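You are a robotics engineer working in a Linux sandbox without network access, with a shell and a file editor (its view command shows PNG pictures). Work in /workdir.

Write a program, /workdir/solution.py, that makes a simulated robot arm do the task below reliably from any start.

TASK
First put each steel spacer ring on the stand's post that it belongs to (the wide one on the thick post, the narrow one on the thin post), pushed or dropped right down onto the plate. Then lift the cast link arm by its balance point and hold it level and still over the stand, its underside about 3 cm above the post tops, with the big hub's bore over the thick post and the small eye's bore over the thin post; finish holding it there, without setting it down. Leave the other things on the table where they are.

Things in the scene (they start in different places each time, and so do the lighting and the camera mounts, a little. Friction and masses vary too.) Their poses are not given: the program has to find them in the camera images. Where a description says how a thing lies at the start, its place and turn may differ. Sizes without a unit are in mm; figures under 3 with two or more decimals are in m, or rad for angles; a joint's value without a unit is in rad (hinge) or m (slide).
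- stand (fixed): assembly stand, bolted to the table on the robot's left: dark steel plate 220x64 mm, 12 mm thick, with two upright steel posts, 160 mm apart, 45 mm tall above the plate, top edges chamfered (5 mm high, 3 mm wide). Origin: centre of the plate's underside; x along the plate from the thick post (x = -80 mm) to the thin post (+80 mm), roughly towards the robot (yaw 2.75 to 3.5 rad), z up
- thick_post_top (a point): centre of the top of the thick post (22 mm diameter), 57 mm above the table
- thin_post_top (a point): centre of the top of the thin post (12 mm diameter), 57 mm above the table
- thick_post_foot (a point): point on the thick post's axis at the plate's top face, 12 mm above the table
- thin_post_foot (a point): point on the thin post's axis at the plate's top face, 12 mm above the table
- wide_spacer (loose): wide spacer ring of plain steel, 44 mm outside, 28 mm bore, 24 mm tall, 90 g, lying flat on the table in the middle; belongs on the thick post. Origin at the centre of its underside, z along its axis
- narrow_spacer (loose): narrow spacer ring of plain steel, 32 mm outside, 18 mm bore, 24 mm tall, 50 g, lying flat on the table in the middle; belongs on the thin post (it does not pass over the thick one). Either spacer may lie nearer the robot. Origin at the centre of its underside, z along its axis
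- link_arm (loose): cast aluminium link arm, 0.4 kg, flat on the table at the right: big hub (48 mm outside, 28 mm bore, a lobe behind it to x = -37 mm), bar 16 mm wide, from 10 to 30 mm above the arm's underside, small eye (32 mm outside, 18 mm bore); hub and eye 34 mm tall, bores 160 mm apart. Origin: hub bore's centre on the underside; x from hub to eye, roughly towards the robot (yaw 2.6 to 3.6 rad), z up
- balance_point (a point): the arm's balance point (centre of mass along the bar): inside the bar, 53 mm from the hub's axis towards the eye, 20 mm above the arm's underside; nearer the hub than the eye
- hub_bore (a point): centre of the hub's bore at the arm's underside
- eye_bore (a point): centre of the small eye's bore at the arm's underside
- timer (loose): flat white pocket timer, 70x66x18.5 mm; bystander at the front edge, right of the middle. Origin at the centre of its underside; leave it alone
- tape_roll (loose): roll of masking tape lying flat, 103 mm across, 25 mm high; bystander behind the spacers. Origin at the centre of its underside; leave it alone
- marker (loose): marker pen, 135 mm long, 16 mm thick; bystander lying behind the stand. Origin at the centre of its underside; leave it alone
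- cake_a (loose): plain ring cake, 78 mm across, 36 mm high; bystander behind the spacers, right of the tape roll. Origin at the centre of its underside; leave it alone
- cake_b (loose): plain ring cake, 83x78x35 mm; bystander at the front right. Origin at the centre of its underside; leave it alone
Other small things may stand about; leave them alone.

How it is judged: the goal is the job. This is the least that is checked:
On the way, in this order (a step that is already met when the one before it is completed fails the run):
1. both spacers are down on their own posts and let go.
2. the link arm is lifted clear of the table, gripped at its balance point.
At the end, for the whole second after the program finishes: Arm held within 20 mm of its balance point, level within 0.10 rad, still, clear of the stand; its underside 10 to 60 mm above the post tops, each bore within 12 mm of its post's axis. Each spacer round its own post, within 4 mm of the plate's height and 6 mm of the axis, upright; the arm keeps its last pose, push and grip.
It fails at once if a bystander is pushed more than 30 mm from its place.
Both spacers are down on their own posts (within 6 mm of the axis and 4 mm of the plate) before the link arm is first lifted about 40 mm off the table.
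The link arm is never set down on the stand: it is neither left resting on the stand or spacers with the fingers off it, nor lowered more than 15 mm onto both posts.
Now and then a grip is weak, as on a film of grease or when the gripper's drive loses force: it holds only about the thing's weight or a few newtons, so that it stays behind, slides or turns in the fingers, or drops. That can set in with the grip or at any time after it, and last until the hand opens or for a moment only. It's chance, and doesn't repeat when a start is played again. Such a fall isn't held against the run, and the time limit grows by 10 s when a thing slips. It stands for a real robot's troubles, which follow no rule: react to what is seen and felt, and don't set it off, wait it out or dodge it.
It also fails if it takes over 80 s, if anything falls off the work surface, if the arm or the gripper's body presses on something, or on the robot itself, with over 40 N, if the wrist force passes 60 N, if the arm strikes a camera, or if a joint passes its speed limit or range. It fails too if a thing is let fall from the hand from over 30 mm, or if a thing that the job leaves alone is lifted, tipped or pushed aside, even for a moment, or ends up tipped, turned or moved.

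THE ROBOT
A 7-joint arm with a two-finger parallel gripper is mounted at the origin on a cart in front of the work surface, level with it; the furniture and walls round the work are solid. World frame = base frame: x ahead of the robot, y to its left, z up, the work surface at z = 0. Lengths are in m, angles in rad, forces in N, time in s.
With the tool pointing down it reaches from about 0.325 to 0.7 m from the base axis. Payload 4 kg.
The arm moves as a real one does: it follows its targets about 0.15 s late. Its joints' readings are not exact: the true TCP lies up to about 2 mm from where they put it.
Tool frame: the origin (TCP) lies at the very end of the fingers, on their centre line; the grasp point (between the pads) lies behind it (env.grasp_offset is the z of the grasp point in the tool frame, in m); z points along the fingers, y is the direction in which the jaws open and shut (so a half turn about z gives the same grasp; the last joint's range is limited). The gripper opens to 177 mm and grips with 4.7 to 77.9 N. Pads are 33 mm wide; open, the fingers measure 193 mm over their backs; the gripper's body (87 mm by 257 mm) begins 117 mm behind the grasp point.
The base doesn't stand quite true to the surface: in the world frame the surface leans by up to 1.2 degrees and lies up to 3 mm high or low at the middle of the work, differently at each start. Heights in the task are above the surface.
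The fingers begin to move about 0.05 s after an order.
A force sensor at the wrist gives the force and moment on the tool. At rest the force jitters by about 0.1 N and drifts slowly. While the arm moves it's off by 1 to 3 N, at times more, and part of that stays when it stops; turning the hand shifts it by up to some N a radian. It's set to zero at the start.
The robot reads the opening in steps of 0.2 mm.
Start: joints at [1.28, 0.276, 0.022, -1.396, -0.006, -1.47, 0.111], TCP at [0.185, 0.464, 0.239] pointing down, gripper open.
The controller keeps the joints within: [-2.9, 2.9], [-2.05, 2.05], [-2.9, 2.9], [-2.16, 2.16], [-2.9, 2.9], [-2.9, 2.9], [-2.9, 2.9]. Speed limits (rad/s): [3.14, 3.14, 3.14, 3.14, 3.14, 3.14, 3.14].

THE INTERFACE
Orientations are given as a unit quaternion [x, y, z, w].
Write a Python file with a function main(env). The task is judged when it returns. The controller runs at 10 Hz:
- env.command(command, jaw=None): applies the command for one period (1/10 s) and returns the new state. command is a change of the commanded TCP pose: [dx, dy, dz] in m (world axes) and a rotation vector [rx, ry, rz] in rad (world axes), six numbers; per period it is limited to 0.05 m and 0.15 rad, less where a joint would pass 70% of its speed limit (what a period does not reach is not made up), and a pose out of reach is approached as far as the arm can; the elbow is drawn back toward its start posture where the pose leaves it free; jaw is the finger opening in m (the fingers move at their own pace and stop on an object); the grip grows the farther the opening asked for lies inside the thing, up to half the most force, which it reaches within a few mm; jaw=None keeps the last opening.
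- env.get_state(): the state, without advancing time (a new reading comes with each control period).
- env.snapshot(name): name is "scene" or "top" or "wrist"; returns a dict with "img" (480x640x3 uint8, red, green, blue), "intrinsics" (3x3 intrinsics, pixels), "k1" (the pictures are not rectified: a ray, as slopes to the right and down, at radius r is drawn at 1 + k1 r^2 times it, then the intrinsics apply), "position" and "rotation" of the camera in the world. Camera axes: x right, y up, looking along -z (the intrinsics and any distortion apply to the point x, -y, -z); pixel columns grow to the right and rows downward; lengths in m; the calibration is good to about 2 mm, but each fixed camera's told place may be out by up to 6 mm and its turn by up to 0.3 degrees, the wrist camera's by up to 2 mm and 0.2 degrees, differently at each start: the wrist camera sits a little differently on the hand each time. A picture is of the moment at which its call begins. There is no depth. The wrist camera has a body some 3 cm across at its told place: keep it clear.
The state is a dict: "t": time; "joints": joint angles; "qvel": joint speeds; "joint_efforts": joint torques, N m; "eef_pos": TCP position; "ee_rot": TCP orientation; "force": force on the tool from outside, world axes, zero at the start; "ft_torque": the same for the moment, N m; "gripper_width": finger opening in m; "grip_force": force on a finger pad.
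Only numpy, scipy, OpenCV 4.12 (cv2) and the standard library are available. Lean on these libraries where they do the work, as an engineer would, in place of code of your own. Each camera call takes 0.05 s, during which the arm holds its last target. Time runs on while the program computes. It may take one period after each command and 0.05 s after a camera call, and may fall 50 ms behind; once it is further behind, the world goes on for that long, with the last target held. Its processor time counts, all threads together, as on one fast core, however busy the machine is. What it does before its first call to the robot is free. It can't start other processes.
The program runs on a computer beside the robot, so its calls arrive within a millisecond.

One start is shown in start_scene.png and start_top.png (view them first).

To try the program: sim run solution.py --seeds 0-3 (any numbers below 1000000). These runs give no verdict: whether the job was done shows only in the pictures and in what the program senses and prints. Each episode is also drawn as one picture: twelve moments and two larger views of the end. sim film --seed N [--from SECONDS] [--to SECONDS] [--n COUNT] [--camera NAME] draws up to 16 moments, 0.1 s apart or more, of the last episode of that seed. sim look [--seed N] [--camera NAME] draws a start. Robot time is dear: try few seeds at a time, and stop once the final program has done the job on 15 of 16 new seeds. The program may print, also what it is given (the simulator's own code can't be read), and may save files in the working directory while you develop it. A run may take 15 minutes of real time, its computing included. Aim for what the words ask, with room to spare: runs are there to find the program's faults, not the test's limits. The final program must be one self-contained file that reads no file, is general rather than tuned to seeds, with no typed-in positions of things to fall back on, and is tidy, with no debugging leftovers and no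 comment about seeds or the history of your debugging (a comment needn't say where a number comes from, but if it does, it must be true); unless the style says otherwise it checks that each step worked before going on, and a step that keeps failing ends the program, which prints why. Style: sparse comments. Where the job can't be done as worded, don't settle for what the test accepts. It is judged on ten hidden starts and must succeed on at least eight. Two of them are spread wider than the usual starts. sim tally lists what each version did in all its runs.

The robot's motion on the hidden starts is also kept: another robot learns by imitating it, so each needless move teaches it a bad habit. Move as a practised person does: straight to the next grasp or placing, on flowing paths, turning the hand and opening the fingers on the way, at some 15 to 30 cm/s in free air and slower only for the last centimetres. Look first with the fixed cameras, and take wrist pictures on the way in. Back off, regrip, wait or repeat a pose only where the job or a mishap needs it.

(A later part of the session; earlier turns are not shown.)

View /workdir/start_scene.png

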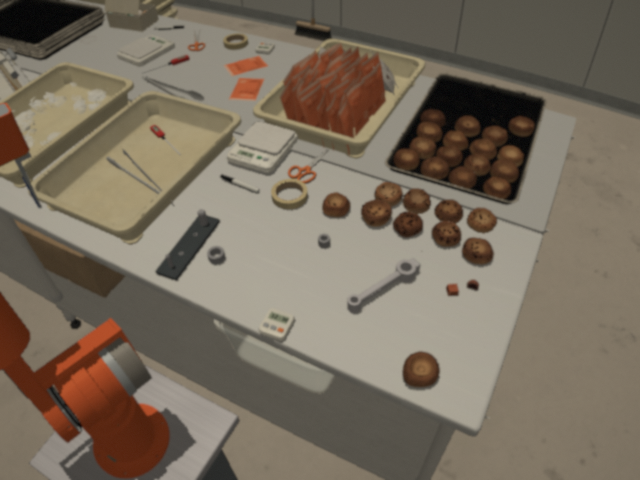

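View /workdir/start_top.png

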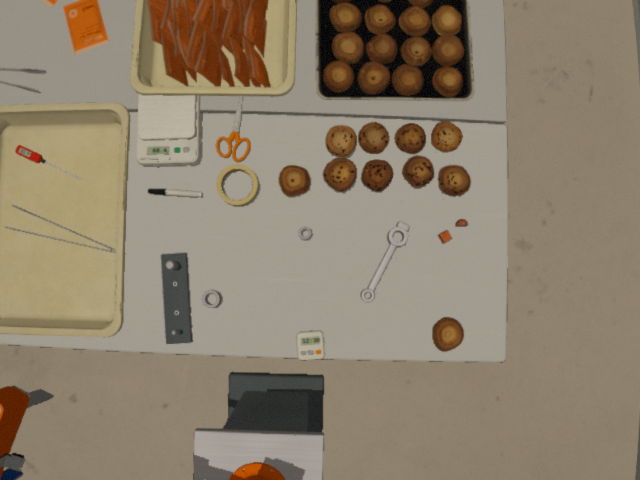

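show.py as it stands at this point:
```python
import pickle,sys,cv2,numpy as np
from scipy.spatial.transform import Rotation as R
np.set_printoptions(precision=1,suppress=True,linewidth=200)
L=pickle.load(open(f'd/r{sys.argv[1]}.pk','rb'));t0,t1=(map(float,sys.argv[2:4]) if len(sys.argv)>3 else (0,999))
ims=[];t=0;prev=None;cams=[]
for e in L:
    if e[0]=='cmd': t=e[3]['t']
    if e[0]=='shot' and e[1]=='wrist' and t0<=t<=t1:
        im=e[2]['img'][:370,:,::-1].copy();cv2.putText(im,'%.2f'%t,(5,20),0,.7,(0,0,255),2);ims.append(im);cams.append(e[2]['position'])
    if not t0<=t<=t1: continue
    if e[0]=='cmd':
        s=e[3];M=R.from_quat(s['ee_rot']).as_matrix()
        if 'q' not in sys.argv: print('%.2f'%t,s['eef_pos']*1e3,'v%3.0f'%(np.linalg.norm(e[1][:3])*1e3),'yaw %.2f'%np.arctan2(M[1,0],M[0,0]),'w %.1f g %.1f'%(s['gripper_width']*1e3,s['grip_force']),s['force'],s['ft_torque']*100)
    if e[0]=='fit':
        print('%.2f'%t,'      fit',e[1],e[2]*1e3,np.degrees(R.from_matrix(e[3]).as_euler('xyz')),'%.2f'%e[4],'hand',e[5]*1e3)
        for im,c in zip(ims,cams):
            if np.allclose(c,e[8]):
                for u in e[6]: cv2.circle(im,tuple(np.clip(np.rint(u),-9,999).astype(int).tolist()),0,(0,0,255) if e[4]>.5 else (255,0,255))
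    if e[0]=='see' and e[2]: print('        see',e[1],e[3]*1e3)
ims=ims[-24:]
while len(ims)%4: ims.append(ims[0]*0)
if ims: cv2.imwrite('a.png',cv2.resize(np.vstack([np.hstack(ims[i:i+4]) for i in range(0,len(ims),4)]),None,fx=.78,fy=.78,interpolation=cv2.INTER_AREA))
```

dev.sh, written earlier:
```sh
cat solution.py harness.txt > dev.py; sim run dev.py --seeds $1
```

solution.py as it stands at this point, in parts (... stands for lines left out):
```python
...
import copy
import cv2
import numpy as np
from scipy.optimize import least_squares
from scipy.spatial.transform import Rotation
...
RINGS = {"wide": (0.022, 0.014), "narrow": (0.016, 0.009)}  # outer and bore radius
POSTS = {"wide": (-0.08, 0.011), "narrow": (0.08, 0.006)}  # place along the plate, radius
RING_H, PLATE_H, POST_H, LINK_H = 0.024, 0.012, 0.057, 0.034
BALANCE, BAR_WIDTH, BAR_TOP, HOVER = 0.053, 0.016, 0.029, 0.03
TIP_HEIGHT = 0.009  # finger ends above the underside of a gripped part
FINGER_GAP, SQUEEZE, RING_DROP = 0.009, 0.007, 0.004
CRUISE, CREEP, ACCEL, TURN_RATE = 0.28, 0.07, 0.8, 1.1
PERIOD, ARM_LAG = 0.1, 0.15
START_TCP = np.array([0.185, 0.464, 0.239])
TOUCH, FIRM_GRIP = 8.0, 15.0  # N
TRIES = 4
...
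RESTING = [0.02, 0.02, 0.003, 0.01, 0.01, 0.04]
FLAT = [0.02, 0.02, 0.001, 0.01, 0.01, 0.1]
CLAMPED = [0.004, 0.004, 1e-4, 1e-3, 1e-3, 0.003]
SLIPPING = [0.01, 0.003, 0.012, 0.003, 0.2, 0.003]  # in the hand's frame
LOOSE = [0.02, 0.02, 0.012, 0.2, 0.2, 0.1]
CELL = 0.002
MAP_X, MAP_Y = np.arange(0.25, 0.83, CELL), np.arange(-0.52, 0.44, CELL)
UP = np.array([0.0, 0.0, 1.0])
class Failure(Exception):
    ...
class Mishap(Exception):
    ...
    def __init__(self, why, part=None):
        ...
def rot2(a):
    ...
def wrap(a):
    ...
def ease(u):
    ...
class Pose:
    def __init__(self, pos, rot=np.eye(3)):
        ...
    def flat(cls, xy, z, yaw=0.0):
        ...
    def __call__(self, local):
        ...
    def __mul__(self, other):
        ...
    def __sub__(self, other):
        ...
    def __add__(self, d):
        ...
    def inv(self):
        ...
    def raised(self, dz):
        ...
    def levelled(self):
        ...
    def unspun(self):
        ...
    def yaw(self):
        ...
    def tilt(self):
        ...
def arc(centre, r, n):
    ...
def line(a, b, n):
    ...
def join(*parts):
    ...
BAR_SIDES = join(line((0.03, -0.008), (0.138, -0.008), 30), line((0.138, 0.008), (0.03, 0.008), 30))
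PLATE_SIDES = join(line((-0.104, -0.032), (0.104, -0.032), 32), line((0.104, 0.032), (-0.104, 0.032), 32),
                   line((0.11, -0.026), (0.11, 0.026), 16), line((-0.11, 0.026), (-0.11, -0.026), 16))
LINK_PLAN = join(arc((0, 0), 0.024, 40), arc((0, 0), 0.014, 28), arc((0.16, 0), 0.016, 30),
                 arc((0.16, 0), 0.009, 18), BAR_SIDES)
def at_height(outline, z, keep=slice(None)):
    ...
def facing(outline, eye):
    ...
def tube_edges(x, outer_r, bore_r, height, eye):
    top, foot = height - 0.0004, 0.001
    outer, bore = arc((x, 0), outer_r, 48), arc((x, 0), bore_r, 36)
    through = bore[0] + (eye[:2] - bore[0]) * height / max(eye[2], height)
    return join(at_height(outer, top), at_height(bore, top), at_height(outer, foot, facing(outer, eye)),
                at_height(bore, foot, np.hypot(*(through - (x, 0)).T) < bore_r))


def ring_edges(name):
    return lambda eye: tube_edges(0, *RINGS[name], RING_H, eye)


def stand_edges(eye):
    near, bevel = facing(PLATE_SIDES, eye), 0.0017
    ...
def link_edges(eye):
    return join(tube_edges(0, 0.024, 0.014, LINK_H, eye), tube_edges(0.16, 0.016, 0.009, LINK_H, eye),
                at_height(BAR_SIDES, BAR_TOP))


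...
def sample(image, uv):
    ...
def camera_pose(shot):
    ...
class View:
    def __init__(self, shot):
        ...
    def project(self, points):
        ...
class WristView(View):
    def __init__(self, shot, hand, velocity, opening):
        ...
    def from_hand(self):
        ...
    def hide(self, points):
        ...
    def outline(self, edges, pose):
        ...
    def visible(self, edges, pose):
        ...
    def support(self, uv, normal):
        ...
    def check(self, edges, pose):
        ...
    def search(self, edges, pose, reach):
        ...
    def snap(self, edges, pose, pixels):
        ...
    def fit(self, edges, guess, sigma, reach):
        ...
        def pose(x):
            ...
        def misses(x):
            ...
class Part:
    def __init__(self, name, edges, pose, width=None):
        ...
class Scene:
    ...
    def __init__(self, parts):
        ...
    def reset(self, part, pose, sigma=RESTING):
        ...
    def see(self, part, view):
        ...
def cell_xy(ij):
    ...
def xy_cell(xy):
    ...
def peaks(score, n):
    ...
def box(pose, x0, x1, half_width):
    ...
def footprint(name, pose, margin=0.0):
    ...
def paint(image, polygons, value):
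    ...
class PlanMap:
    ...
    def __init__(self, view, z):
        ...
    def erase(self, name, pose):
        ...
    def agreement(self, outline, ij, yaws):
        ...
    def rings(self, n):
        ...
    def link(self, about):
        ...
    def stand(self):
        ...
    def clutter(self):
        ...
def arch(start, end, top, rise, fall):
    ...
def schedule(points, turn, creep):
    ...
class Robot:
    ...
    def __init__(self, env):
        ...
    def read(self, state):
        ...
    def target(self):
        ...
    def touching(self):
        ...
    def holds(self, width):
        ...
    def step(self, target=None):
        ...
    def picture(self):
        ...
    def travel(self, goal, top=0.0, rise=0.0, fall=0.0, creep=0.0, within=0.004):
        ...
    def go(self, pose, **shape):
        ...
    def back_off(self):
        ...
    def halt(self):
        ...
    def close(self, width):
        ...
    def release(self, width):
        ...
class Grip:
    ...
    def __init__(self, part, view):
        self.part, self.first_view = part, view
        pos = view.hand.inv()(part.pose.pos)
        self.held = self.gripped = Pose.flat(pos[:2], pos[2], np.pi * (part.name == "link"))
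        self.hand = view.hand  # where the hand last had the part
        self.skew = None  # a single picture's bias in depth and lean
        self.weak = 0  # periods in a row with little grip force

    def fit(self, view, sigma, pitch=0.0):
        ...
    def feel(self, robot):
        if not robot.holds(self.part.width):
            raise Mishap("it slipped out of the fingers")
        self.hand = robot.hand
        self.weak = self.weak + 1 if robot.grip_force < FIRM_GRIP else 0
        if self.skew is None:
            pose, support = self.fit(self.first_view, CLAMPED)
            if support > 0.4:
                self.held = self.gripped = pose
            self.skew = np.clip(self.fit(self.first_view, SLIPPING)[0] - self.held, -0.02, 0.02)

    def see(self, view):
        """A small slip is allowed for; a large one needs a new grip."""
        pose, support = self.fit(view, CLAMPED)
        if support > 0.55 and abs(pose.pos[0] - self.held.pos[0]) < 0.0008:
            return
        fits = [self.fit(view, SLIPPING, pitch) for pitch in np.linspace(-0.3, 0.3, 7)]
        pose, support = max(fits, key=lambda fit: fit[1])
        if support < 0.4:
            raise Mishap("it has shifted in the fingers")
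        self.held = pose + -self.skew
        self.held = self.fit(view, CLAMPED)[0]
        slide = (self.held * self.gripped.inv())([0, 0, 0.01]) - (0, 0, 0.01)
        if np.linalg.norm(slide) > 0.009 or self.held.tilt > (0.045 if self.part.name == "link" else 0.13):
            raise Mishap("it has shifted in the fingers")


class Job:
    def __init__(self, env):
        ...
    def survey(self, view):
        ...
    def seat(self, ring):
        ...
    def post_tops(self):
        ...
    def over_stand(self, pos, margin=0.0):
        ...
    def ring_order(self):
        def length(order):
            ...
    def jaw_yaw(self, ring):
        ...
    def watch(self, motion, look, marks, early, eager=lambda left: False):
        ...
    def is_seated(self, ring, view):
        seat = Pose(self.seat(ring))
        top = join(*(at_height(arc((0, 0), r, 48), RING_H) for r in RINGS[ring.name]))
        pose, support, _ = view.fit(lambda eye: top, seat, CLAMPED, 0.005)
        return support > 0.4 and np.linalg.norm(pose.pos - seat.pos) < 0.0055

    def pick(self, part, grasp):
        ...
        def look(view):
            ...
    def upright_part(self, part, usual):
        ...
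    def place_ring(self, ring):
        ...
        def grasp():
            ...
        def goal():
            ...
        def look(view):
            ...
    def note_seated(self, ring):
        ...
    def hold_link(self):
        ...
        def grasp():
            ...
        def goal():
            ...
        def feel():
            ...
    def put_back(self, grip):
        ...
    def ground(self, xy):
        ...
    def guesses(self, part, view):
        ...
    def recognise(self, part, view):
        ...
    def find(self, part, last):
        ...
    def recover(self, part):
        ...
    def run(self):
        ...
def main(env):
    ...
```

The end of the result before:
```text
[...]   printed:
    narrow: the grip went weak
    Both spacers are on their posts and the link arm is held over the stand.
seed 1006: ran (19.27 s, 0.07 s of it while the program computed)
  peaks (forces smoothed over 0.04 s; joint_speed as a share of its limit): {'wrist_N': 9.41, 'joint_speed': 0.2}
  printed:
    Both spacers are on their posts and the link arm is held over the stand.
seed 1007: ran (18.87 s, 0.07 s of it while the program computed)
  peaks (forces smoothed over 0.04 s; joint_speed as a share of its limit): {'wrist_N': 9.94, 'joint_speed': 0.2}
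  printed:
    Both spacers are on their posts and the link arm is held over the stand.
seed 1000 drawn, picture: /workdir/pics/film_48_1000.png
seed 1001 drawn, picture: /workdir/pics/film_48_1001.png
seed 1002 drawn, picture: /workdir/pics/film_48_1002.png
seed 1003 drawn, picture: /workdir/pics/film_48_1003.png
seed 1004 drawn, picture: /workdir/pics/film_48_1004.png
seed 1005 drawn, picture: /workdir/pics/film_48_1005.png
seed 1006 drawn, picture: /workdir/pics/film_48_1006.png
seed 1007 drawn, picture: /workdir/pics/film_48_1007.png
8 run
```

```bash
cd /workdir; sim run solution.py --seeds 1008-1015 | grep -v drawn; python3 - <<'E'
import cv2,glob,numpy as np
T=[]
for s in range(1000,1016):
    im=cv2.imread(glob.glob(f'pics/film_*_{s}.png')[0]);t=np.hstack([im[760:1010,220:420],cv2.resize(im[780:1030,680:1080],(400,250))]);cv2.putText(t,str(s),(5,20),0,.6,(0,0,255),2);T.append(t)
T+=[T[0]*0]*2
cv2.imwrite('a.png',np.vstack([np.hstack(T[i:i+3]) for i in range(0,18,3)]))
E
sim film --seed 1005 --from 3 --to 19.5 --n 16 --camera wrist
```

View /workdir/a.png

```text
seed 1008: ran (20.27 s, 0.07 s of it while the program computed)
  peaks (forces smoothed over 0.04 s; joint_speed as a share of its limit): {'wrist_N': 9.12, 'joint_speed': 0.22}
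  printed:
    Both spacers are on their posts and the link arm is held over the stand.
seed 1009: ran (18.06 s, 0.06 s of it while the program computed)
  peaks (forces smoothed over 0.04 s; joint_speed as a share of its limit): {'wrist_N': 10.51, 'joint_speed': 0.28}
  printed:
    Both spacers are on their posts and the link arm is held over the stand.
seed 1010: ran (19.16 s, 0.06 s of it while the program computed)
  peaks (forces smoothed over 0.04 s; joint_speed as a share of its limit): {'wrist_N': 9.36, 'joint_speed': 0.27}
  printed:
    Both spacers are on their posts and the link arm is held over the stand.
seed 1011: ran (22.28 s, 0.08 s of it while the program computed)
  peaks (forces smoothed over 0.04 s; joint_speed as a share of its limit): {'wrist_N': 9.96, 'joint_speed': 0.46}
  printed:
    link: it slipped out of the fingers
    Both spacers are on their posts and the link arm is held over the stand.
seed 1012: ran (20.66 s, 0.06 s of it while the program computed)
  peaks (forces smoothed over 0.04 s; joint_speed as a share of its limit): {'wrist_N': 8.14, 'joint_speed': 0.2}
  printed:
    Both spacers are on their posts and the link arm is held over the stand.
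seed 1013: ran (21.12 s, 0.07 s of it while the program computed)
  peaks (forces smoothed over 0.04 s; joint_speed as a share of its limit): {'wrist_N': 11.89, 'joint_speed': 0.23}
  printed:
    Both spacers are on their posts and the link arm is held over the stand.
seed 1014: ran (19.27 s, 0.07 s of it while the program computed)
  peaks (forces smoothed over 0.04 s; joint_speed as a share of its limit): {'wrist_N': 9.91, 'joint_speed': 0.17}
  printed:
    Both spacers are on their posts and the link arm is held over the stand.
seed 1015: ran (25.47 s, 0.28 s of it while the program computed)
  peaks (forces smoothed over 0.04 s; joint_speed as a share of its limit): {'wrist_N': 10.77, 'joint_speed': 0.52}
  printed:
    link: it has shifted in the fingers
    Both spacers are on their posts and the link arm is held over the stand.
8 run
picture: /workdir/pics/part_0_1005.png
```

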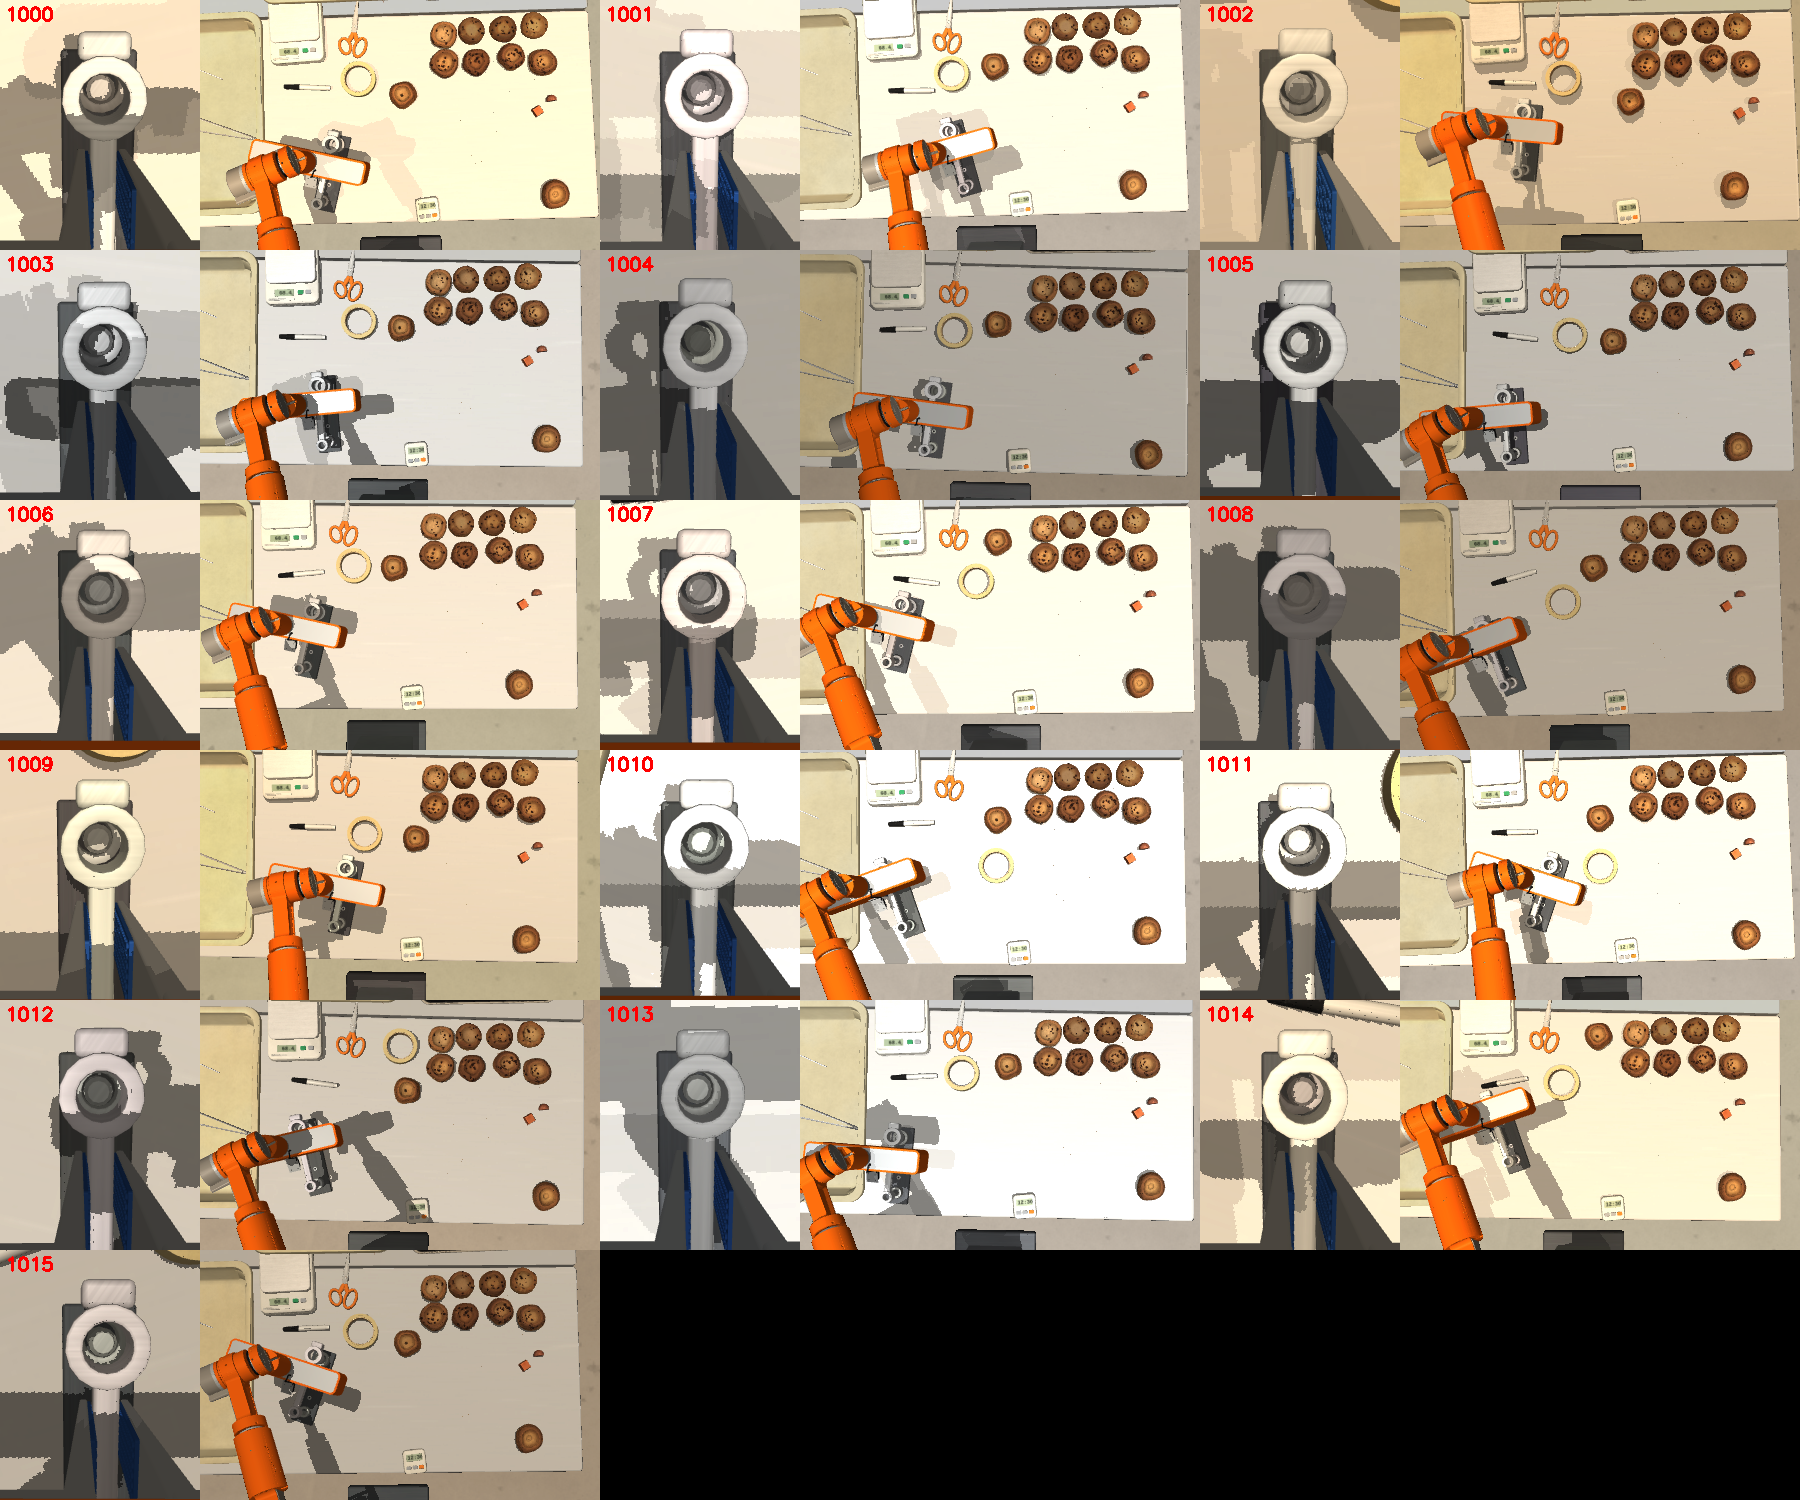

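```bash
cd /workdir; sim film --seed 1015 --from 14.5 --to 22 --n 16 --camera wrist; sim film --seed 1011 --from 13.5 --to 19.5 --n 16 --camera wrist; sim film --seed 1004 --from 13.5 --to 19.5 --n 16 --camera wrist; sim tally | tail -25; ls -t pics | head -4
```

```text
picture: /workdir/pics/part_1_1015.png
picture: /workdir/pics/part_2_1011.png
picture: /workdir/pics/part_3_1004.png
version 1, probe.py: 1 runs, on seeds 0; peak wrist force 0 N, highest fall 0 mm, largest shift of a thing to be left alone 0 mm
version 2, probe.py: 2 runs, on seeds 6,12; peak wrist force 3 N, highest fall 0 mm, largest shift of a thing to be left alone 0 mm
version 3, dev.py: 1 runs, on seeds 2; peak wrist force 5 N, highest fall 0 mm, largest shift of a thing to be left alone 0 mm
version 4, dev.py: 8 runs, on seeds 2-9; peak wrist force 9 N, highest fall 4 mm, largest shift of a thing to be left alone 0 mm
version 5, dev.py: 4 runs, on seeds 10-13; peak wrist force 18 N, highest fall 71 mm, largest shift of a thing to be left alone 0 mm
version 6, dev.py: 6 runs, on seeds 14-19; peak wrist force 18 N, highest fall 70 mm, largest shift of a thing to be left alone 0 mm
version 7, dev.py: 8 runs, on seeds 20-27; peak wrist force 11 N, highest fall 3 mm, largest shift of a thing to be left alone 0 mm
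version 8, dev.py: 4 runs, on seeds 28-31; peak wrist force 60 N, highest fall 2 mm, largest shift of a thing to be left alone 0 mm
version 9, dev.py: 6 runs, on seeds 11,15,26,29-31; peak wrist force 10 N, highest fall 1 mm, largest shift of a thing to be left alone 0 mm
version 10, solution.py as it stands: 16 runs, on seeds 1000-1015; peak wrist force 12 N, highest fall 3 mm, largest shift of a thing to be left alone 0 mm
part_3_1004.png
part_2_1011.png
part_1_1015.png
part_0_1005.png
```

View /workdir/pics/part_1_1015.png

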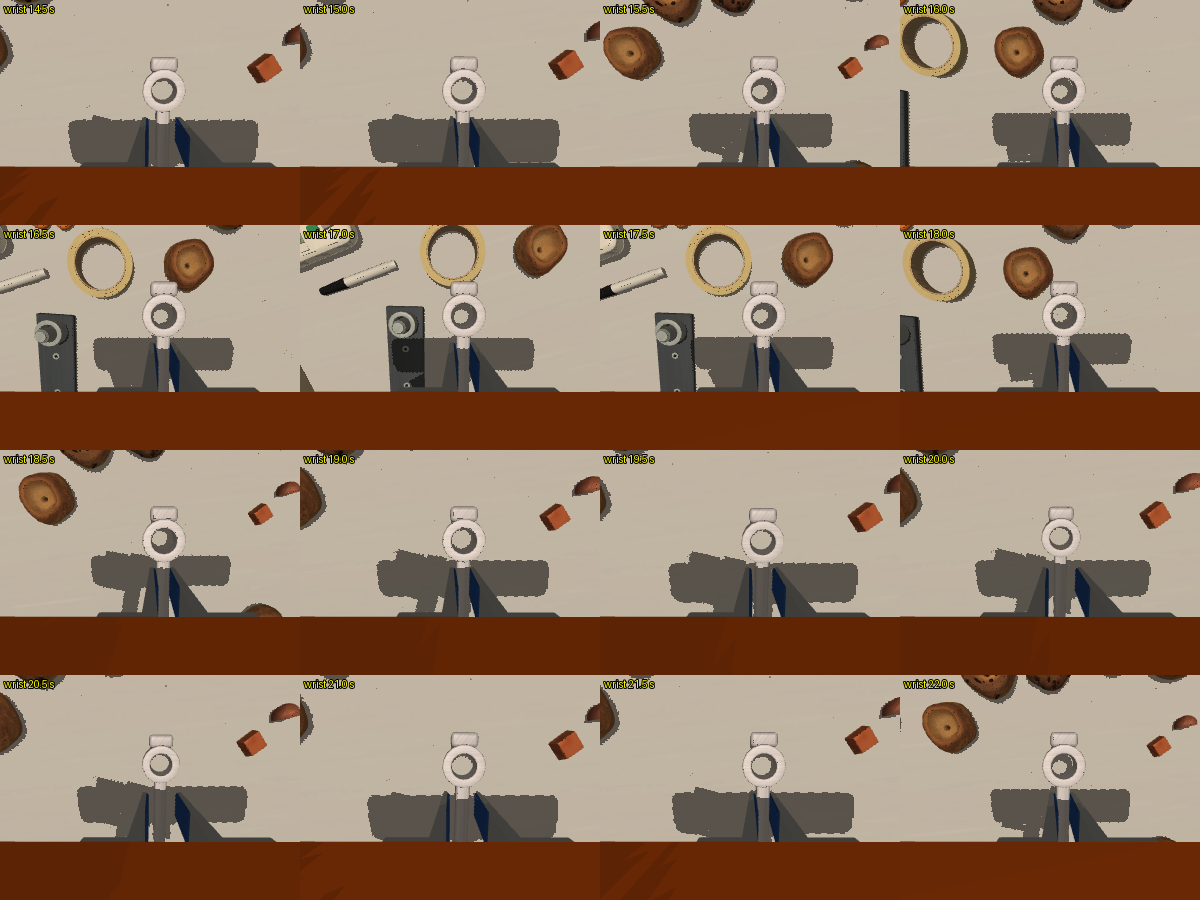

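```bash
cd /workdir; sh dev.sh 1015; python3 show.py 39 14 19 q
```

View /workdir/a.png

```text
seed 1015: ran (25.67 s, 0.07 s of it while the program computed)
  peaks (forces smoothed over 0.04 s; joint_speed as a share of its limit): {'wrist_N': 10.77, 'joint_speed': 0.33}
  printed:
    link: it has shifted in the fingers
    Both spacers are on their posts and the link arm is held over the stand.
    lag 0.6 z [4.5, 1.8, -0.6, -1.8]
    /workdir/d/r39.pk t 24.4 grip 39 w 0.0158 [-1.1 -1.  -3.6]
seed 1015 drawn, picture: /workdir/pics/film_57_1015.png
1 run
14.07       fit link_edges [ 634.5 -319.7   -6. ] [ -0.5   0.3 172.8] 0.68 hand [ 49.3  -9.1 -82.3]
        see link [ 634.8 -319.5   -1.5]
14.82       fit link_edges [53.2 -0.8 -9.1] [   0.   -0. -180.] 0.80 hand [53.2 -0.8 -9.1]
14.82       fit link_edges [ 52.4  -1.7 -10.4] [ -0.1   0.8 180. ] 0.79 hand [ 52.4  -1.7 -10.4]
15.28       fit link_edges [53.3 -0.7 -9.1] [   0.   -0. -180.] 0.74 hand [53.3 -0.7 -9.1]
16.12       fit link_edges [52.3 -1.8 -9.1] [   0.   -0. -180.] 0.74 hand [52.3 -1.8 -9.1]
16.12       fit link_edges [60.6 -0.6 -1.8] [   0.    14.5 -180. ] 0.53 hand [60.6 -0.6 -1.8]
16.12       fit link_edges [58.9 -0.5 -3. ] [   0.     9.9 -180. ] 0.52 hand [58.9 -0.5 -3. ]
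16.12       fit link_edges [54.1 -1.  -7.3] [  -0.     3.7 -180. ] 0.71 hand [54.1 -1.  -7.3]
16.12       fit link_edges [ 52.6  -1.8 -10.3] [  -0.     0.8 -180. ] 0.78 hand [ 52.6  -1.8 -10.3]
16.12       fit link_edges [ 45.4  -1.9 -10.2] [   0.   -12.2 -180. ] 0.67 hand [ 45.4  -1.9 -10.2]
16.12       fit link_edges [ 46.4  -1.7 -16. ] [   0.   -11.1 -180. ] 0.73 hand [ 46.4  -1.7 -16. ]
16.12       fit link_edges [ 44.6  -1.7 -14.7] [   0.   -14.6 -180. ] 0.73 hand [ 44.6  -1.7 -14.7]
16.12       fit link_edges [52.4 -1.8 -9.1] [   0.1    0.  -180. ] 0.74 hand [52.4 -1.8 -9.1]
16.68       fit link_edges [53.5 -1.1 -9.1] [   0.1    0.  -180. ] 0.76 hand [53.5 -1.1 -9.1]
16.68       fit link_edges [56.7 -0.6 -2.7] [   0.     6.4 -180. ] 0.61 hand [56.7 -0.6 -2.7]
16.68       fit link_edges [58.5 -0.7 -4.8] [  0.    9.1 180. ] 0.60 hand [58.5 -0.7 -4.8]
16.68       fit link_edges [54.3 -1.1 -7.8] [   0.1    4.2 -180. ] 0.72 hand [54.3 -1.1 -7.8]
16.68       fit link_edges [54.  -0.9 -9.8] [   0.1    1.2 -180. ] 0.73 hand [54.  -0.9 -9.8]
16.68       fit link_edges [ 47.5  -1.9 -10.7] [   0.1   -8.3 -180. ] 0.70 hand [ 47.5  -1.9 -10.7]
16.68       fit link_edges [ 44.4  -1.6 -14.3] [   0.1  -15.  -180. ] 0.75 hand [ 44.4  -1.6 -14.3]
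16.68       fit link_edges [ 44.3  -1.7 -14.6] [   0.1  -15.2 -180. ] 0.75 hand [ 44.3  -1.7 -14.6]
16.68       fit link_edges [ 44.   -1.6 -13.3] [  0.1 -16.  180. ] 0.72 hand [ 44.   -1.6 -13.3]
```

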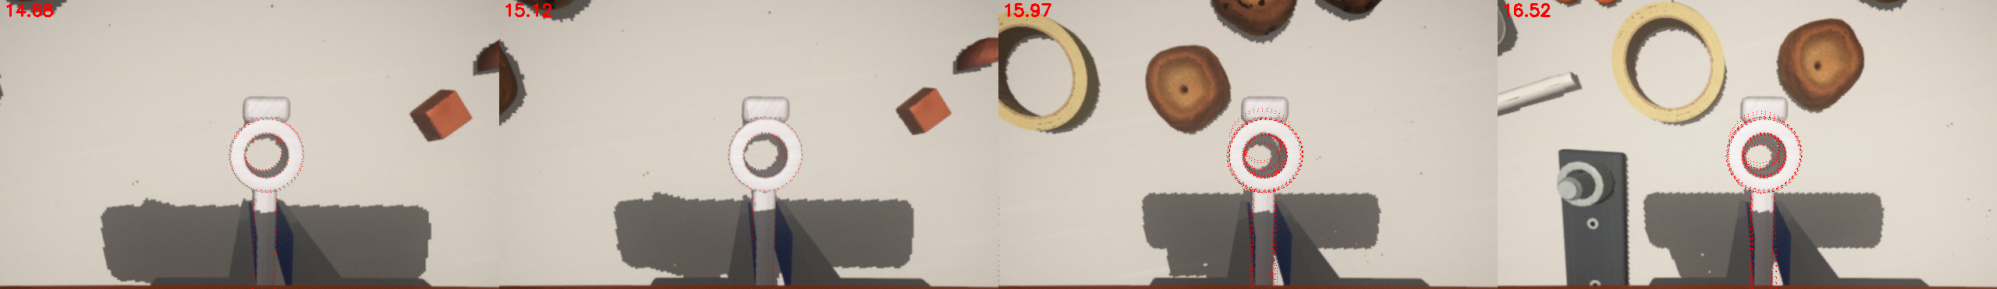

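```bash
cd /workdir; cp solution.py v10.py; python3 - <<'E'
s=open('solution.py').read()
def rep(a,b):
    global s
    assert s.count(a)==1,a
    s=s.replace(a,b)
rep("self.part, self.first_view = part, view","self.part, self.reference = part, view")
s=s.replace("self.first_view","self.reference")
rep('''    def see(self, view):
        """A small slip is allowed for; a large one needs a new grip."""
        pose, support = self.fit(view, CLAMPED)
        if support > 0.55 and abs(pose.pos[0] - self.held.pos[0]) < 0.0008:
            return
''','''    def drift(self, view):
        """By how many pixels the part's top edges have moved since the reference picture."""
        top = top_edges(*RINGS.get(self.part.name, HUB), LINK_H if self.part.name == "link" else RING_H)
        _, uv, normal = self.reference.from_hand().outline(top, self.held)
        band = np.concatenate([uv + k * normal for k in np.arange(-3, 3.1)])[None]
        shifts = np.mgrid[-2:2.1, -8:8.1:0.5].reshape(2, -1).T
        then, now = sample(self.reference.grad, band), sample(view.grad, band + shifts[:, None])
        then, now = (g / np.sqrt((g * g).sum(-1, keepdims=True) + 0.015 ** 2) for g in (then, now))
        match = ((then * now).sum(-1) * sample(self.reference.free, band)).sum(1)
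        return abs(shifts[match.argmax(), 1])

    def see(self, view):
        """A small slip is allowed for; a large one needs a new grip."""
        if self.drift(view) < 1.5 and view.from_hand().check(self.part.edges, self.held) > 0.35:
            return
''')
rep("key=lambda fit: fit[1])","key=lambda fit: fit[1] - 0.2 * fit[0].tilt)")
rep("        self.held = self.fit(view, CLAMPED)[0]\n","        self.held, self.reference = self.fit(view, CLAMPED)[0], view\n")
rep('''def ring_edges(name):''','''def top_edges(outer_r, bore_r, height):
    return lambda eye: join(*(at_height(arc((0, 0), r, 48), height) for r in (outer_r, bore_r)))


def ring_edges(name):''')
rep('''        top = join(*(at_height(arc((0, 0), r, 48), RING_H) for r in RINGS[ring.name]))
        pose, support, _ = view.fit(lambda eye: top, seat''','''        pose, support, _ = view.fit(top_edges(*RINGS[ring.name], RING_H), seat''')
rep("POSTS = {","HUB, EYE = (0.024, 0.014), (0.016, 0.009)\nPOSTS = {")
rep("tube_edges(0, 0.024, 0.014, LINK_H, eye), tube_edges(0.16, 0.016, 0.009, LINK_H, eye),\n                at_height","tube_edges(0, *HUB, LINK_H, eye), tube_edges(0.16, *EYE, LINK_H, eye), at_height")
open('solution.py','w').write(s)
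E
cat > t10.py <<'E'
import pickle,numpy as np,solution as S,time
from scipy.spatial.transform import Rotation
class R: holds=lambda w:True;hand=None;grip_force=39
for r in list(range(12,40)):
    L=pickle.load(open(f'd/r{r}.pk','rb'));mount=None;g=0;G=None;out=[]
    for e in L:
        if e[0]=='cmd':
            g=e[3]['grip_force'];w=e[3]['gripper_width']
            if g<1: G=None
        if e[0]=='shot' and e[1]=='wrist':
            s=e[3];h=S.Pose(s['eef_pos'],Rotation.from_quat(s['ee_rot']).as_matrix()*[1,-1,-1])
            if mount is None: mount=S.camera_pose(e[2]).inv()*h
            if g<30: continue
            v=S.WristView(e[2],S.camera_pose(e[2])*mount,np.zeros(6),w);k='link' if w<.02 else 'narrow' if w<.035 else 'wide'
            if G is None:
                G=S.Grip(S.Part(k,S.link_edges if k=='link' else S.ring_edges(k),v.hand*S.Pose.flat((.053*(k=='link'),0),-.009,np.pi*(k=='link')),w),v);G.feel(R);out.append('|'+k[0])
            else: t=time.time();d=G.drift(v);t=time.time()-t;out.append('%g/%d'%(d,100*v.from_hand().check(G.part.edges,G.held)))
    print(r,' '.join(out))
print(t)
E
python3 t10.py; awk 'length>120' solution.py
```

```text
12 |n 0.5/73 0/86 0/67 0/87 |w 0/74 0.5/87 0.5/82 0/57 |l 0/68 |l 0/71 0/68 0.5/63 0/73
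13 |w |w 0/89 0/91 0/84 |n 0/87 0/92 0/92 |n |l 0/82 0/80 |l 0/80 0/81 0/89
14 |n |n 0/86 0/85 |n 0/82 0/75 |w 0/89 0/90 0/90 0/83 |l 0/66 0/68 0/69 |l 0/73 1/79
15 |w 0/79 |w 0/81 0.5/88 0.5/77 |n 0/78 0.5/85
16 |n 0/87 0/85 0/83 0/85 |w 0/84 0/90 0/90 0/86 |l 0/82 0/83 0/80 |l 0/81 0/84
17 |w 0/87 0/88 |w 0/84 0/89 0/86 |n 0/87 0/89 0/89
18 |n 0/78 0/83 0/84 |w 0.5/81 0.5/84 0.5/85 0.5/85 |l 0/79 0/75 0/72 |l 0/79 0/75
19 |n 0/88 0.5/83 0/90 0/83 |w 0/88 0/93 0/93 |w 0/88 0/91 0/91 0/87 |l 0/79 0/83 0/79 |l 0/81 0/79 0/83
20 |w 0/90 0/92 0/93 |w 0/90 0/91 0/89 |n 0/83 0/87 0/86 0/86 0/84 |l 0/69 0/70 0/72 |l 0/73 0/78
21 |w 0/84 0/84 0/79 |w 0/86 0/82 0/82 |n 0/82 0/76 |n 0/83 0/81 0/78 |l 0/58 0/54 0/55
22 |n 0/89 0/91 0/86 |w 0.5/86 0.5/86 0/78 |l 0/86 0.5/81 0.5/80 0/80
23 |w 0.5/85 0.5/91 0/85 |n 0/86 0/85 0.5/67 |l 0.5/79 0.5/80 1/80 0.5/80
24 |n 1/68 1/73 1/72 |w 0.5/71 1/73 1/73 |l 0/67 0/67 0.5/83 0/65
25 |n 0/86 0/77 0/86 |w 0/80 0/87 0/80 |l 0/70 0/73 0/75 0/74
26 |w |n 0/79 0/86 0/81 |l 0/70 0/75 0/73 0/80
27 |w 0/84 0/84 |n 0/82 0/84 0.5/79 |l 0/75 0/71 0/73 0/76
28 |n 0/84 4/90 4/90 |w 0.5/83 1/89 1/83 |l 0.5/79 0.5/85 0.5/83 0/76
29 |w 0/88 0/89 0.5/75 |n 0/90 0/81 0/60 |l 0/71 0/73 0/69 0.5/68
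30 |w 0.5/76 0.5/82 0.5/74 |n 4/44 4.5/42 4/44 |l 1/51 1.5/54 1/43 1.5/56
31 |w |w 0.5/76 0/81 0/76 |n 4/27 4/31 4/28 |l 2.5/61 2.5/66 2.5/63 3/63
32 |w 0/30 |w 0/86 0.5/88 0/81 |n 3/34 3/42 2.5/37 |l 1.5/50 1.5/50 1.5/50 1/55
33 |w 0/91 0/89 0/71 |n 0/90 0/81 0.5/69 |l 0/64 0/61 0/58 0.5/73
34 |w 0/77 0/84 0/77 |n 0/70 0/68 0/71 |l 0/78 0.5/75 0/74 0/82
35 |w 0/86 0/90 0/84 |n 0/81 0/81 0/73 |l 0/73 0/70 0/71 0/77
36 |w 0/88 0.5/79 0/89 |n 0/82 0.5/83 0/71 |l 0/75 0.5/74 0.5/70 0/79
37 |w |w 0/81 0.5/85 |n |n 0/74 0.5/85 0.5/83 |l 0/71 0.5/65 0.5/79
38 |n 0/87 0.5/86 0/81 |w |w 0/89 0/93 0/81 |l 0/72 0.5/75 0/71 0/80
39 |n 0/65 0/65 0/70 |w 0/76 0.5/74 0/73 |l 0/75 0/70 0/72 |l 0/73 0/65 0/65 0/71
0.008000850677490234
```

```bash
cd /workdir; python3 - <<'E'
s=open('solution.py').read()
a='''        if self.drift(view) < 1.5 and view.from_hand().check(self.part.edges, self.held) > 0.35:
'''
assert a in s
s=s.replace(a,'''        then, now = (v.from_hand().check(self.part.edges, self.held) for v in (self.reference, view))
        if self.drift(view) < 1.5 and now > min(0.8 * then, 0.62):
''')
open('solution.py','w').write(s)
t=open('t10.py').read()
a=t.index("            else: t=")
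t=t[:a].replace("range(12,40)","range(12,40)")+'''            else:
                try: G.see(v);out.append('.' if G.reference is not v else '[%.2f %.1f]'%(G.held.tilt,1e3*(G.held.pos-G.gripped.pos)[2]))
                except S.Mishap: out.append('MISHAP%.2f'%G.held.tilt)
    print(r,' '.join(out))
'''
open('t10.py','w').write(t)
E
python3 t10.py
```

```text
12 |n . . . . |w . . . [0.00 -0.2] |l . |l . . . .
13 |w |w . . . |n . . . |n |l . . |l . . .
14 |n |n . . |n . . |w . . . . |l . . . |l . .
15 |w . |w . . . |n . .
16 |n . . . . |w . . . . |l . . . |l . .
17 |w . . |w . . . |n . . .
18 |n . . . |w . . . . |l . . . |l . .
19 |n . . . . |w . . . |w . . . . |l . . . |l . . .
20 |w . . . |w . . . |n . . . . . |l . . . |l . .
21 |w . . . |w . . . |n . . |n . . . |l . . .
22 |n . . . |w . . . |l . . . .
23 |w . . . |n . . . |l . . . .
24 |n . . . |w . . . |l . . . .
25 |n . . . |w . . . |l . . . .
26 |w |n . . . |l . . . .
27 |w . . |n . . . |l . . . .
28 |n . [0.01 -0.3] . |w . . . |l . . . .
29 |w . . . |n . . [0.01 1.4] |l . . . .
30 |w . . . |n [0.09 -3.0] . . |l MISHAP0.13 . . .
31 |w |w . . . |n [0.00 -3.2] . . |l MISHAP0.10 . . .
32 |w MISHAP0.21 |w . . . |n [0.07 -3.8] . . |l MISHAP0.01 . . .
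33 |w . . . |n . . . |l . . . .
34 |w . . . |n . . . |l . . . .
35 |w . . . |n . . . |l . . . .
36 |w . . . |n . . . |l . . . .
37 |w |w . . |n |n . . . |l . . .
38 |n . . . |w |w . . . |l . . . .
39 |n . . . |w . . . |l . . . |l . . . .
```

```bash
cd /workdir; (sim run solution.py --seeds 2000-2007; sim run solution.py --seeds 2008-2015) | grep -v 'drawn\|printed'; sim tally | tail -1; python3 - <<'E'
import cv2,glob,numpy as np
T=[]
for s in range(2000,2016):
    im=cv2.imread(glob.glob(f'pics/film_*_{s}.png')[0]);t=np.hstack([im[760:1010,220:420],im[780:1030,680:1080]]);cv2.putText(t,str(s),(5,20),0,.6,(0,0,255),2);T.append(t)
T+=[T[0]*0]*2
cv2.imwrite('a.png',np.vstack([np.hstack(T[i:i+3]) for i in range(0,18,3)]))
E
grep -n '#' solution.py | cut -c1-150; grep -n 'open(\|seed' solution.py; wc -l solution.py
```

View /workdir/a.png

```text
seed 2000: ran (19.55 s, 0.05 s of it while the program computed)
  peaks (forces smoothed over 0.04 s; joint_speed as a share of its limit): {'wrist_N': 6.98, 'joint_speed': 0.24}
    Both spacers are on their posts and the link arm is held over the stand.
seed 2001: ran (17.41 s, 0.11 s of it while the program computed)
  peaks (forces smoothed over 0.04 s; joint_speed as a share of its limit): {'wrist_N': 10.32, 'joint_speed': 0.28}
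    Both spacers are on their posts and the link arm is held over the stand.
seed 2002: ran (18.81 s, 0.06 s of it while the program computed)
  peaks (forces smoothed over 0.04 s; joint_speed as a share of its limit): {'wrist_N': 9.65, 'joint_speed': 0.21}
    Both spacers are on their posts and the link arm is held over the stand.
seed 2003: ran (20.1 s, 0.05 s of it while the program computed)
  peaks (forces smoothed over 0.04 s; joint_speed as a share of its limit): {'wrist_N': 10.61, 'joint_speed': 0.2}
    Both spacers are on their posts and the link arm is held over the stand.
seed 2004: ran (19.96 s, 0.11 s of it while the program computed)
  peaks (forces smoothed over 0.04 s; joint_speed as a share of its limit): {'wrist_N': 9.69, 'joint_speed': 0.18}
    Both spacers are on their posts and the link arm is held over the stand.
seed 2005: ran (20.25 s, 0.1 s of it while the program computed)
  peaks (forces smoothed over 0.04 s; joint_speed as a share of its limit): {'wrist_N': 10.49, 'joint_speed': 0.25}
    narrow: the grip went weak
    Both spacers are on their posts and the link arm is held over the stand.
seed 2006: ran (18.12 s, 0.07 s of it while the program computed)
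  peaks (forces smoothed over 0.04 s; joint_speed as a share of its limit): {'wrist_N': 10.16, 'joint_speed': 0.18}
    Both spacers are on their posts and the link arm is held over the stand.
seed 2007: ran (19.76 s, 0.06 s of it while the program computed)
  peaks (forces smoothed over 0.04 s; joint_speed as a share of its limit): {'wrist_N': 8.9, 'joint_speed': 0.26}
    Both spacers are on their posts and the link arm is held over the stand.
8 run
seed 2008: ran (22.34 s, 0.09 s of it while the program computed)
  peaks (forces smoothed over 0.04 s; joint_speed as a share of its limit): {'wrist_N': 11.81, 'joint_speed': 0.37}
    link: the grip went weak
    Both spacers are on their posts and the link arm is held over the stand.
seed 2009: ran (20.27 s, 0.07 s of it while the program computed)
  peaks (forces smoothed over 0.04 s; joint_speed as a share of its limit): {'wrist_N': 12.29, 'joint_speed': 0.25}
    Both spacers are on their posts and the link arm is held over the stand.
seed 2010: ran (17.37 s, 0.07 s of it while the program computed)
  peaks (forces smoothed over 0.04 s; joint_speed as a share of its limit): {'wrist_N': 9.12, 'joint_speed': 0.44}
    Both spacers are on their posts and the link arm is held over the stand.
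seed 2011: ran (20.92 s, 0.07 s of it while the program computed)
  peaks (forces smoothed over 0.04 s; joint_speed as a share of its limit): {'wrist_N': 12.09, 'joint_speed': 0.23}
    Both spacers are on their posts and the link arm is held over the stand.
seed 2012: ran (21.32 s, 0.12 s of it while the program computed)
  peaks (forces smoothed over 0.04 s; joint_speed as a share of its limit): {'wrist_N': 10.18, 'joint_speed': 0.25}
    narrow: the grip went weak
    Both spacers are on their posts and the link arm is held over the stand.
seed 2013: ran (18.15 s, 0.05 s of it while the program computed)
  peaks (forces smoothed over 0.04 s; joint_speed as a share of its limit): {'wrist_N': 9.9, 'joint_speed': 0.37}
    Both spacers are on their posts and the link arm is held over the stand.
seed 2014: ran (18.1 s)
  peaks (forces smoothed over 0.04 s; joint_speed as a share of its limit): {'wrist_N': 11.67, 'joint_speed': 0.25}
    Both spacers are on their posts and the link arm is held over the stand.
seed 2015: ran (20.07 s, 0.12 s of it while the program computed)
  peaks (forces smoothed over 0.04 s; joint_speed as a share of its limit): {'wrist_N': 10.72, 'joint_speed': 0.28}
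    Both spacers are on their posts and the link arm is held over the stand.
8 run
version 12, solution.py as it stands: 16 runs, on seeds 2000-2015; peak wrist force 12 N, highest fall 2 mm, largest shift of a thing to be left alone 0 mm
11:RINGS = {"wide": (0.022, 0.014), "narrow": (0.016, 0.009)}  # outer and bore radius
13:POSTS = {"wide": (-0.08, 0.011), "narrow": (0.08, 0.006)}  # place along the plate, radius
16:TIP_HEIGHT = 0.009  # finger ends above the underside of a gripped part
21:TOUCH, FIRM_GRIP = 8.0, 15.0  # N
24:# How far a pose may stray from its guess: x, y, z and turns about them.
28:SLIPPING = [0.01, 0.003, 0.012, 0.003, 0.2, 0.003]  # in the hand's frame
48:# ---------------------------------------------------------------- geometry
121:# ---------------------------------------------------------------- edge models
122:# Each gives the points and tangents of the edges seen from `eye`, in the part's frame.
166:# ---------------------------------------------------------------- pictures
195:        self.free[350:] = 0  # the gripper's body
255:        x = origin = np.full(6, 10.0)  # away from zero, because MINPACK's steps scale with the unknowns
306:            # The errors of the joints and of the camera's mount change as the hand moves and turns.
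310:        # Bevels and shadows spoil the range, which comes from apparent size; blur spoils the place along the motion.
374:        # Edge directions as doubled angles, so that light-on-dark and dark-on-light count alike.
436:# ---------------------------------------------------------------- motion
473:        # The arm starts sagging a few millimetres from its commanded pose.
573:# ---------------------------------------------------------------- the job
582:        self.hand = view.hand  # where the hand last had the part
583:        self.skew = None  # a single picture's bias in depth and lean
584:        self.weak = 0  # periods in a row with little grip force
634:        self.unchecked = None  # a ring let go on its post but not yet seen there
650:        eye = view.camera.pos  # the plate's top lies below the map's plane
773:                robot.halt()  # it is already round its post and falls into place
776:            # Once well on the way, a weakly held ring is as near its post as a place to put it down.
893:                continue  # without its bar, the two seated spacers would pass for the link arm
905:        viewpoints = [(0.13, 0.06), (0.2, 0.11), (0.3, 0.05)]  # height, and distance back towards the base
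955 solution.py
```

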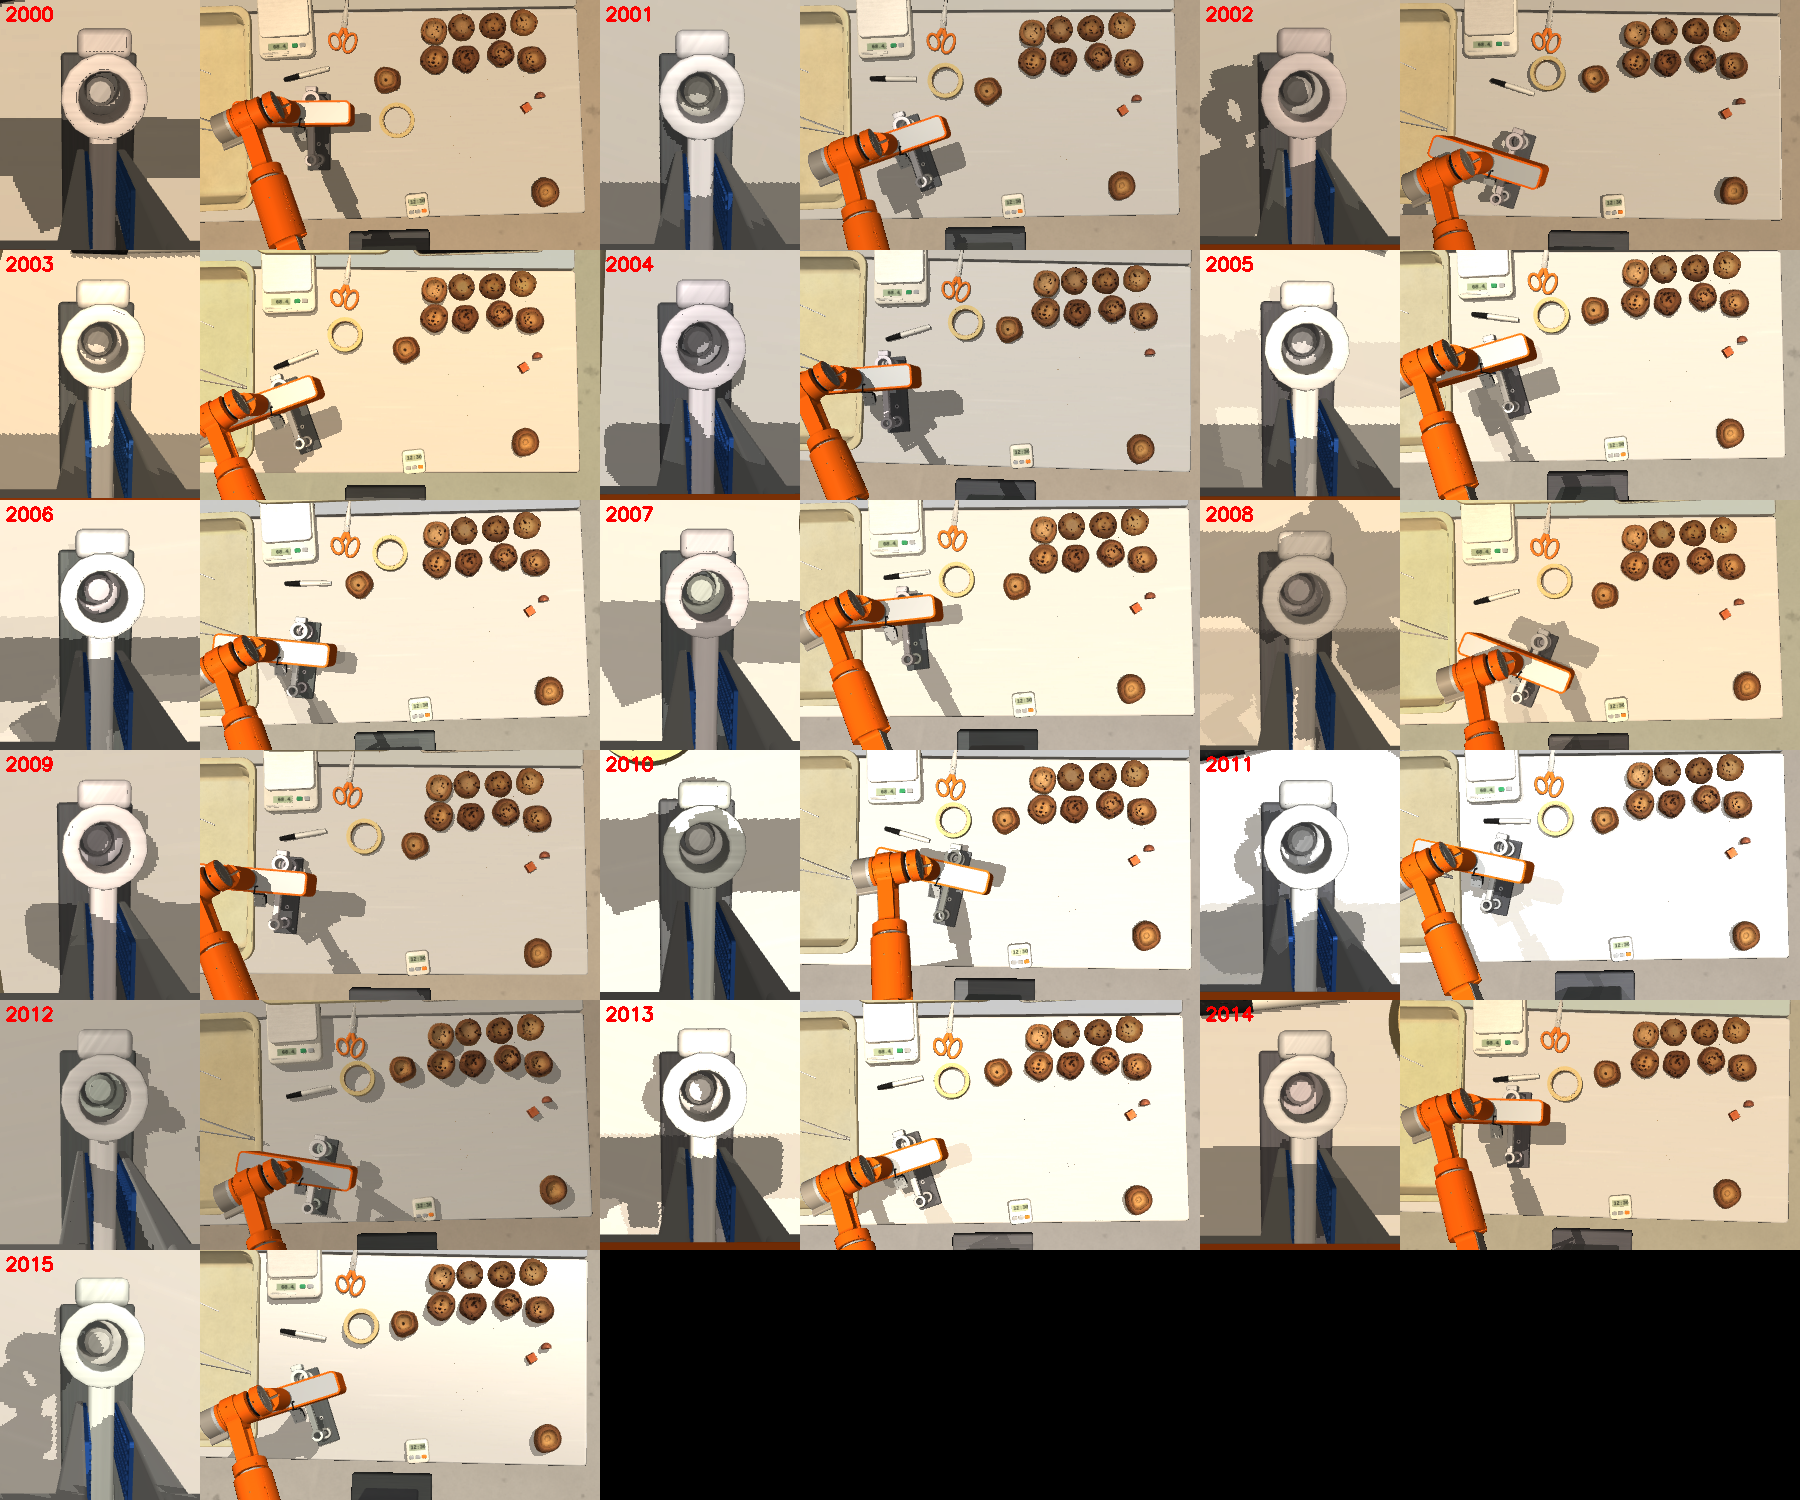

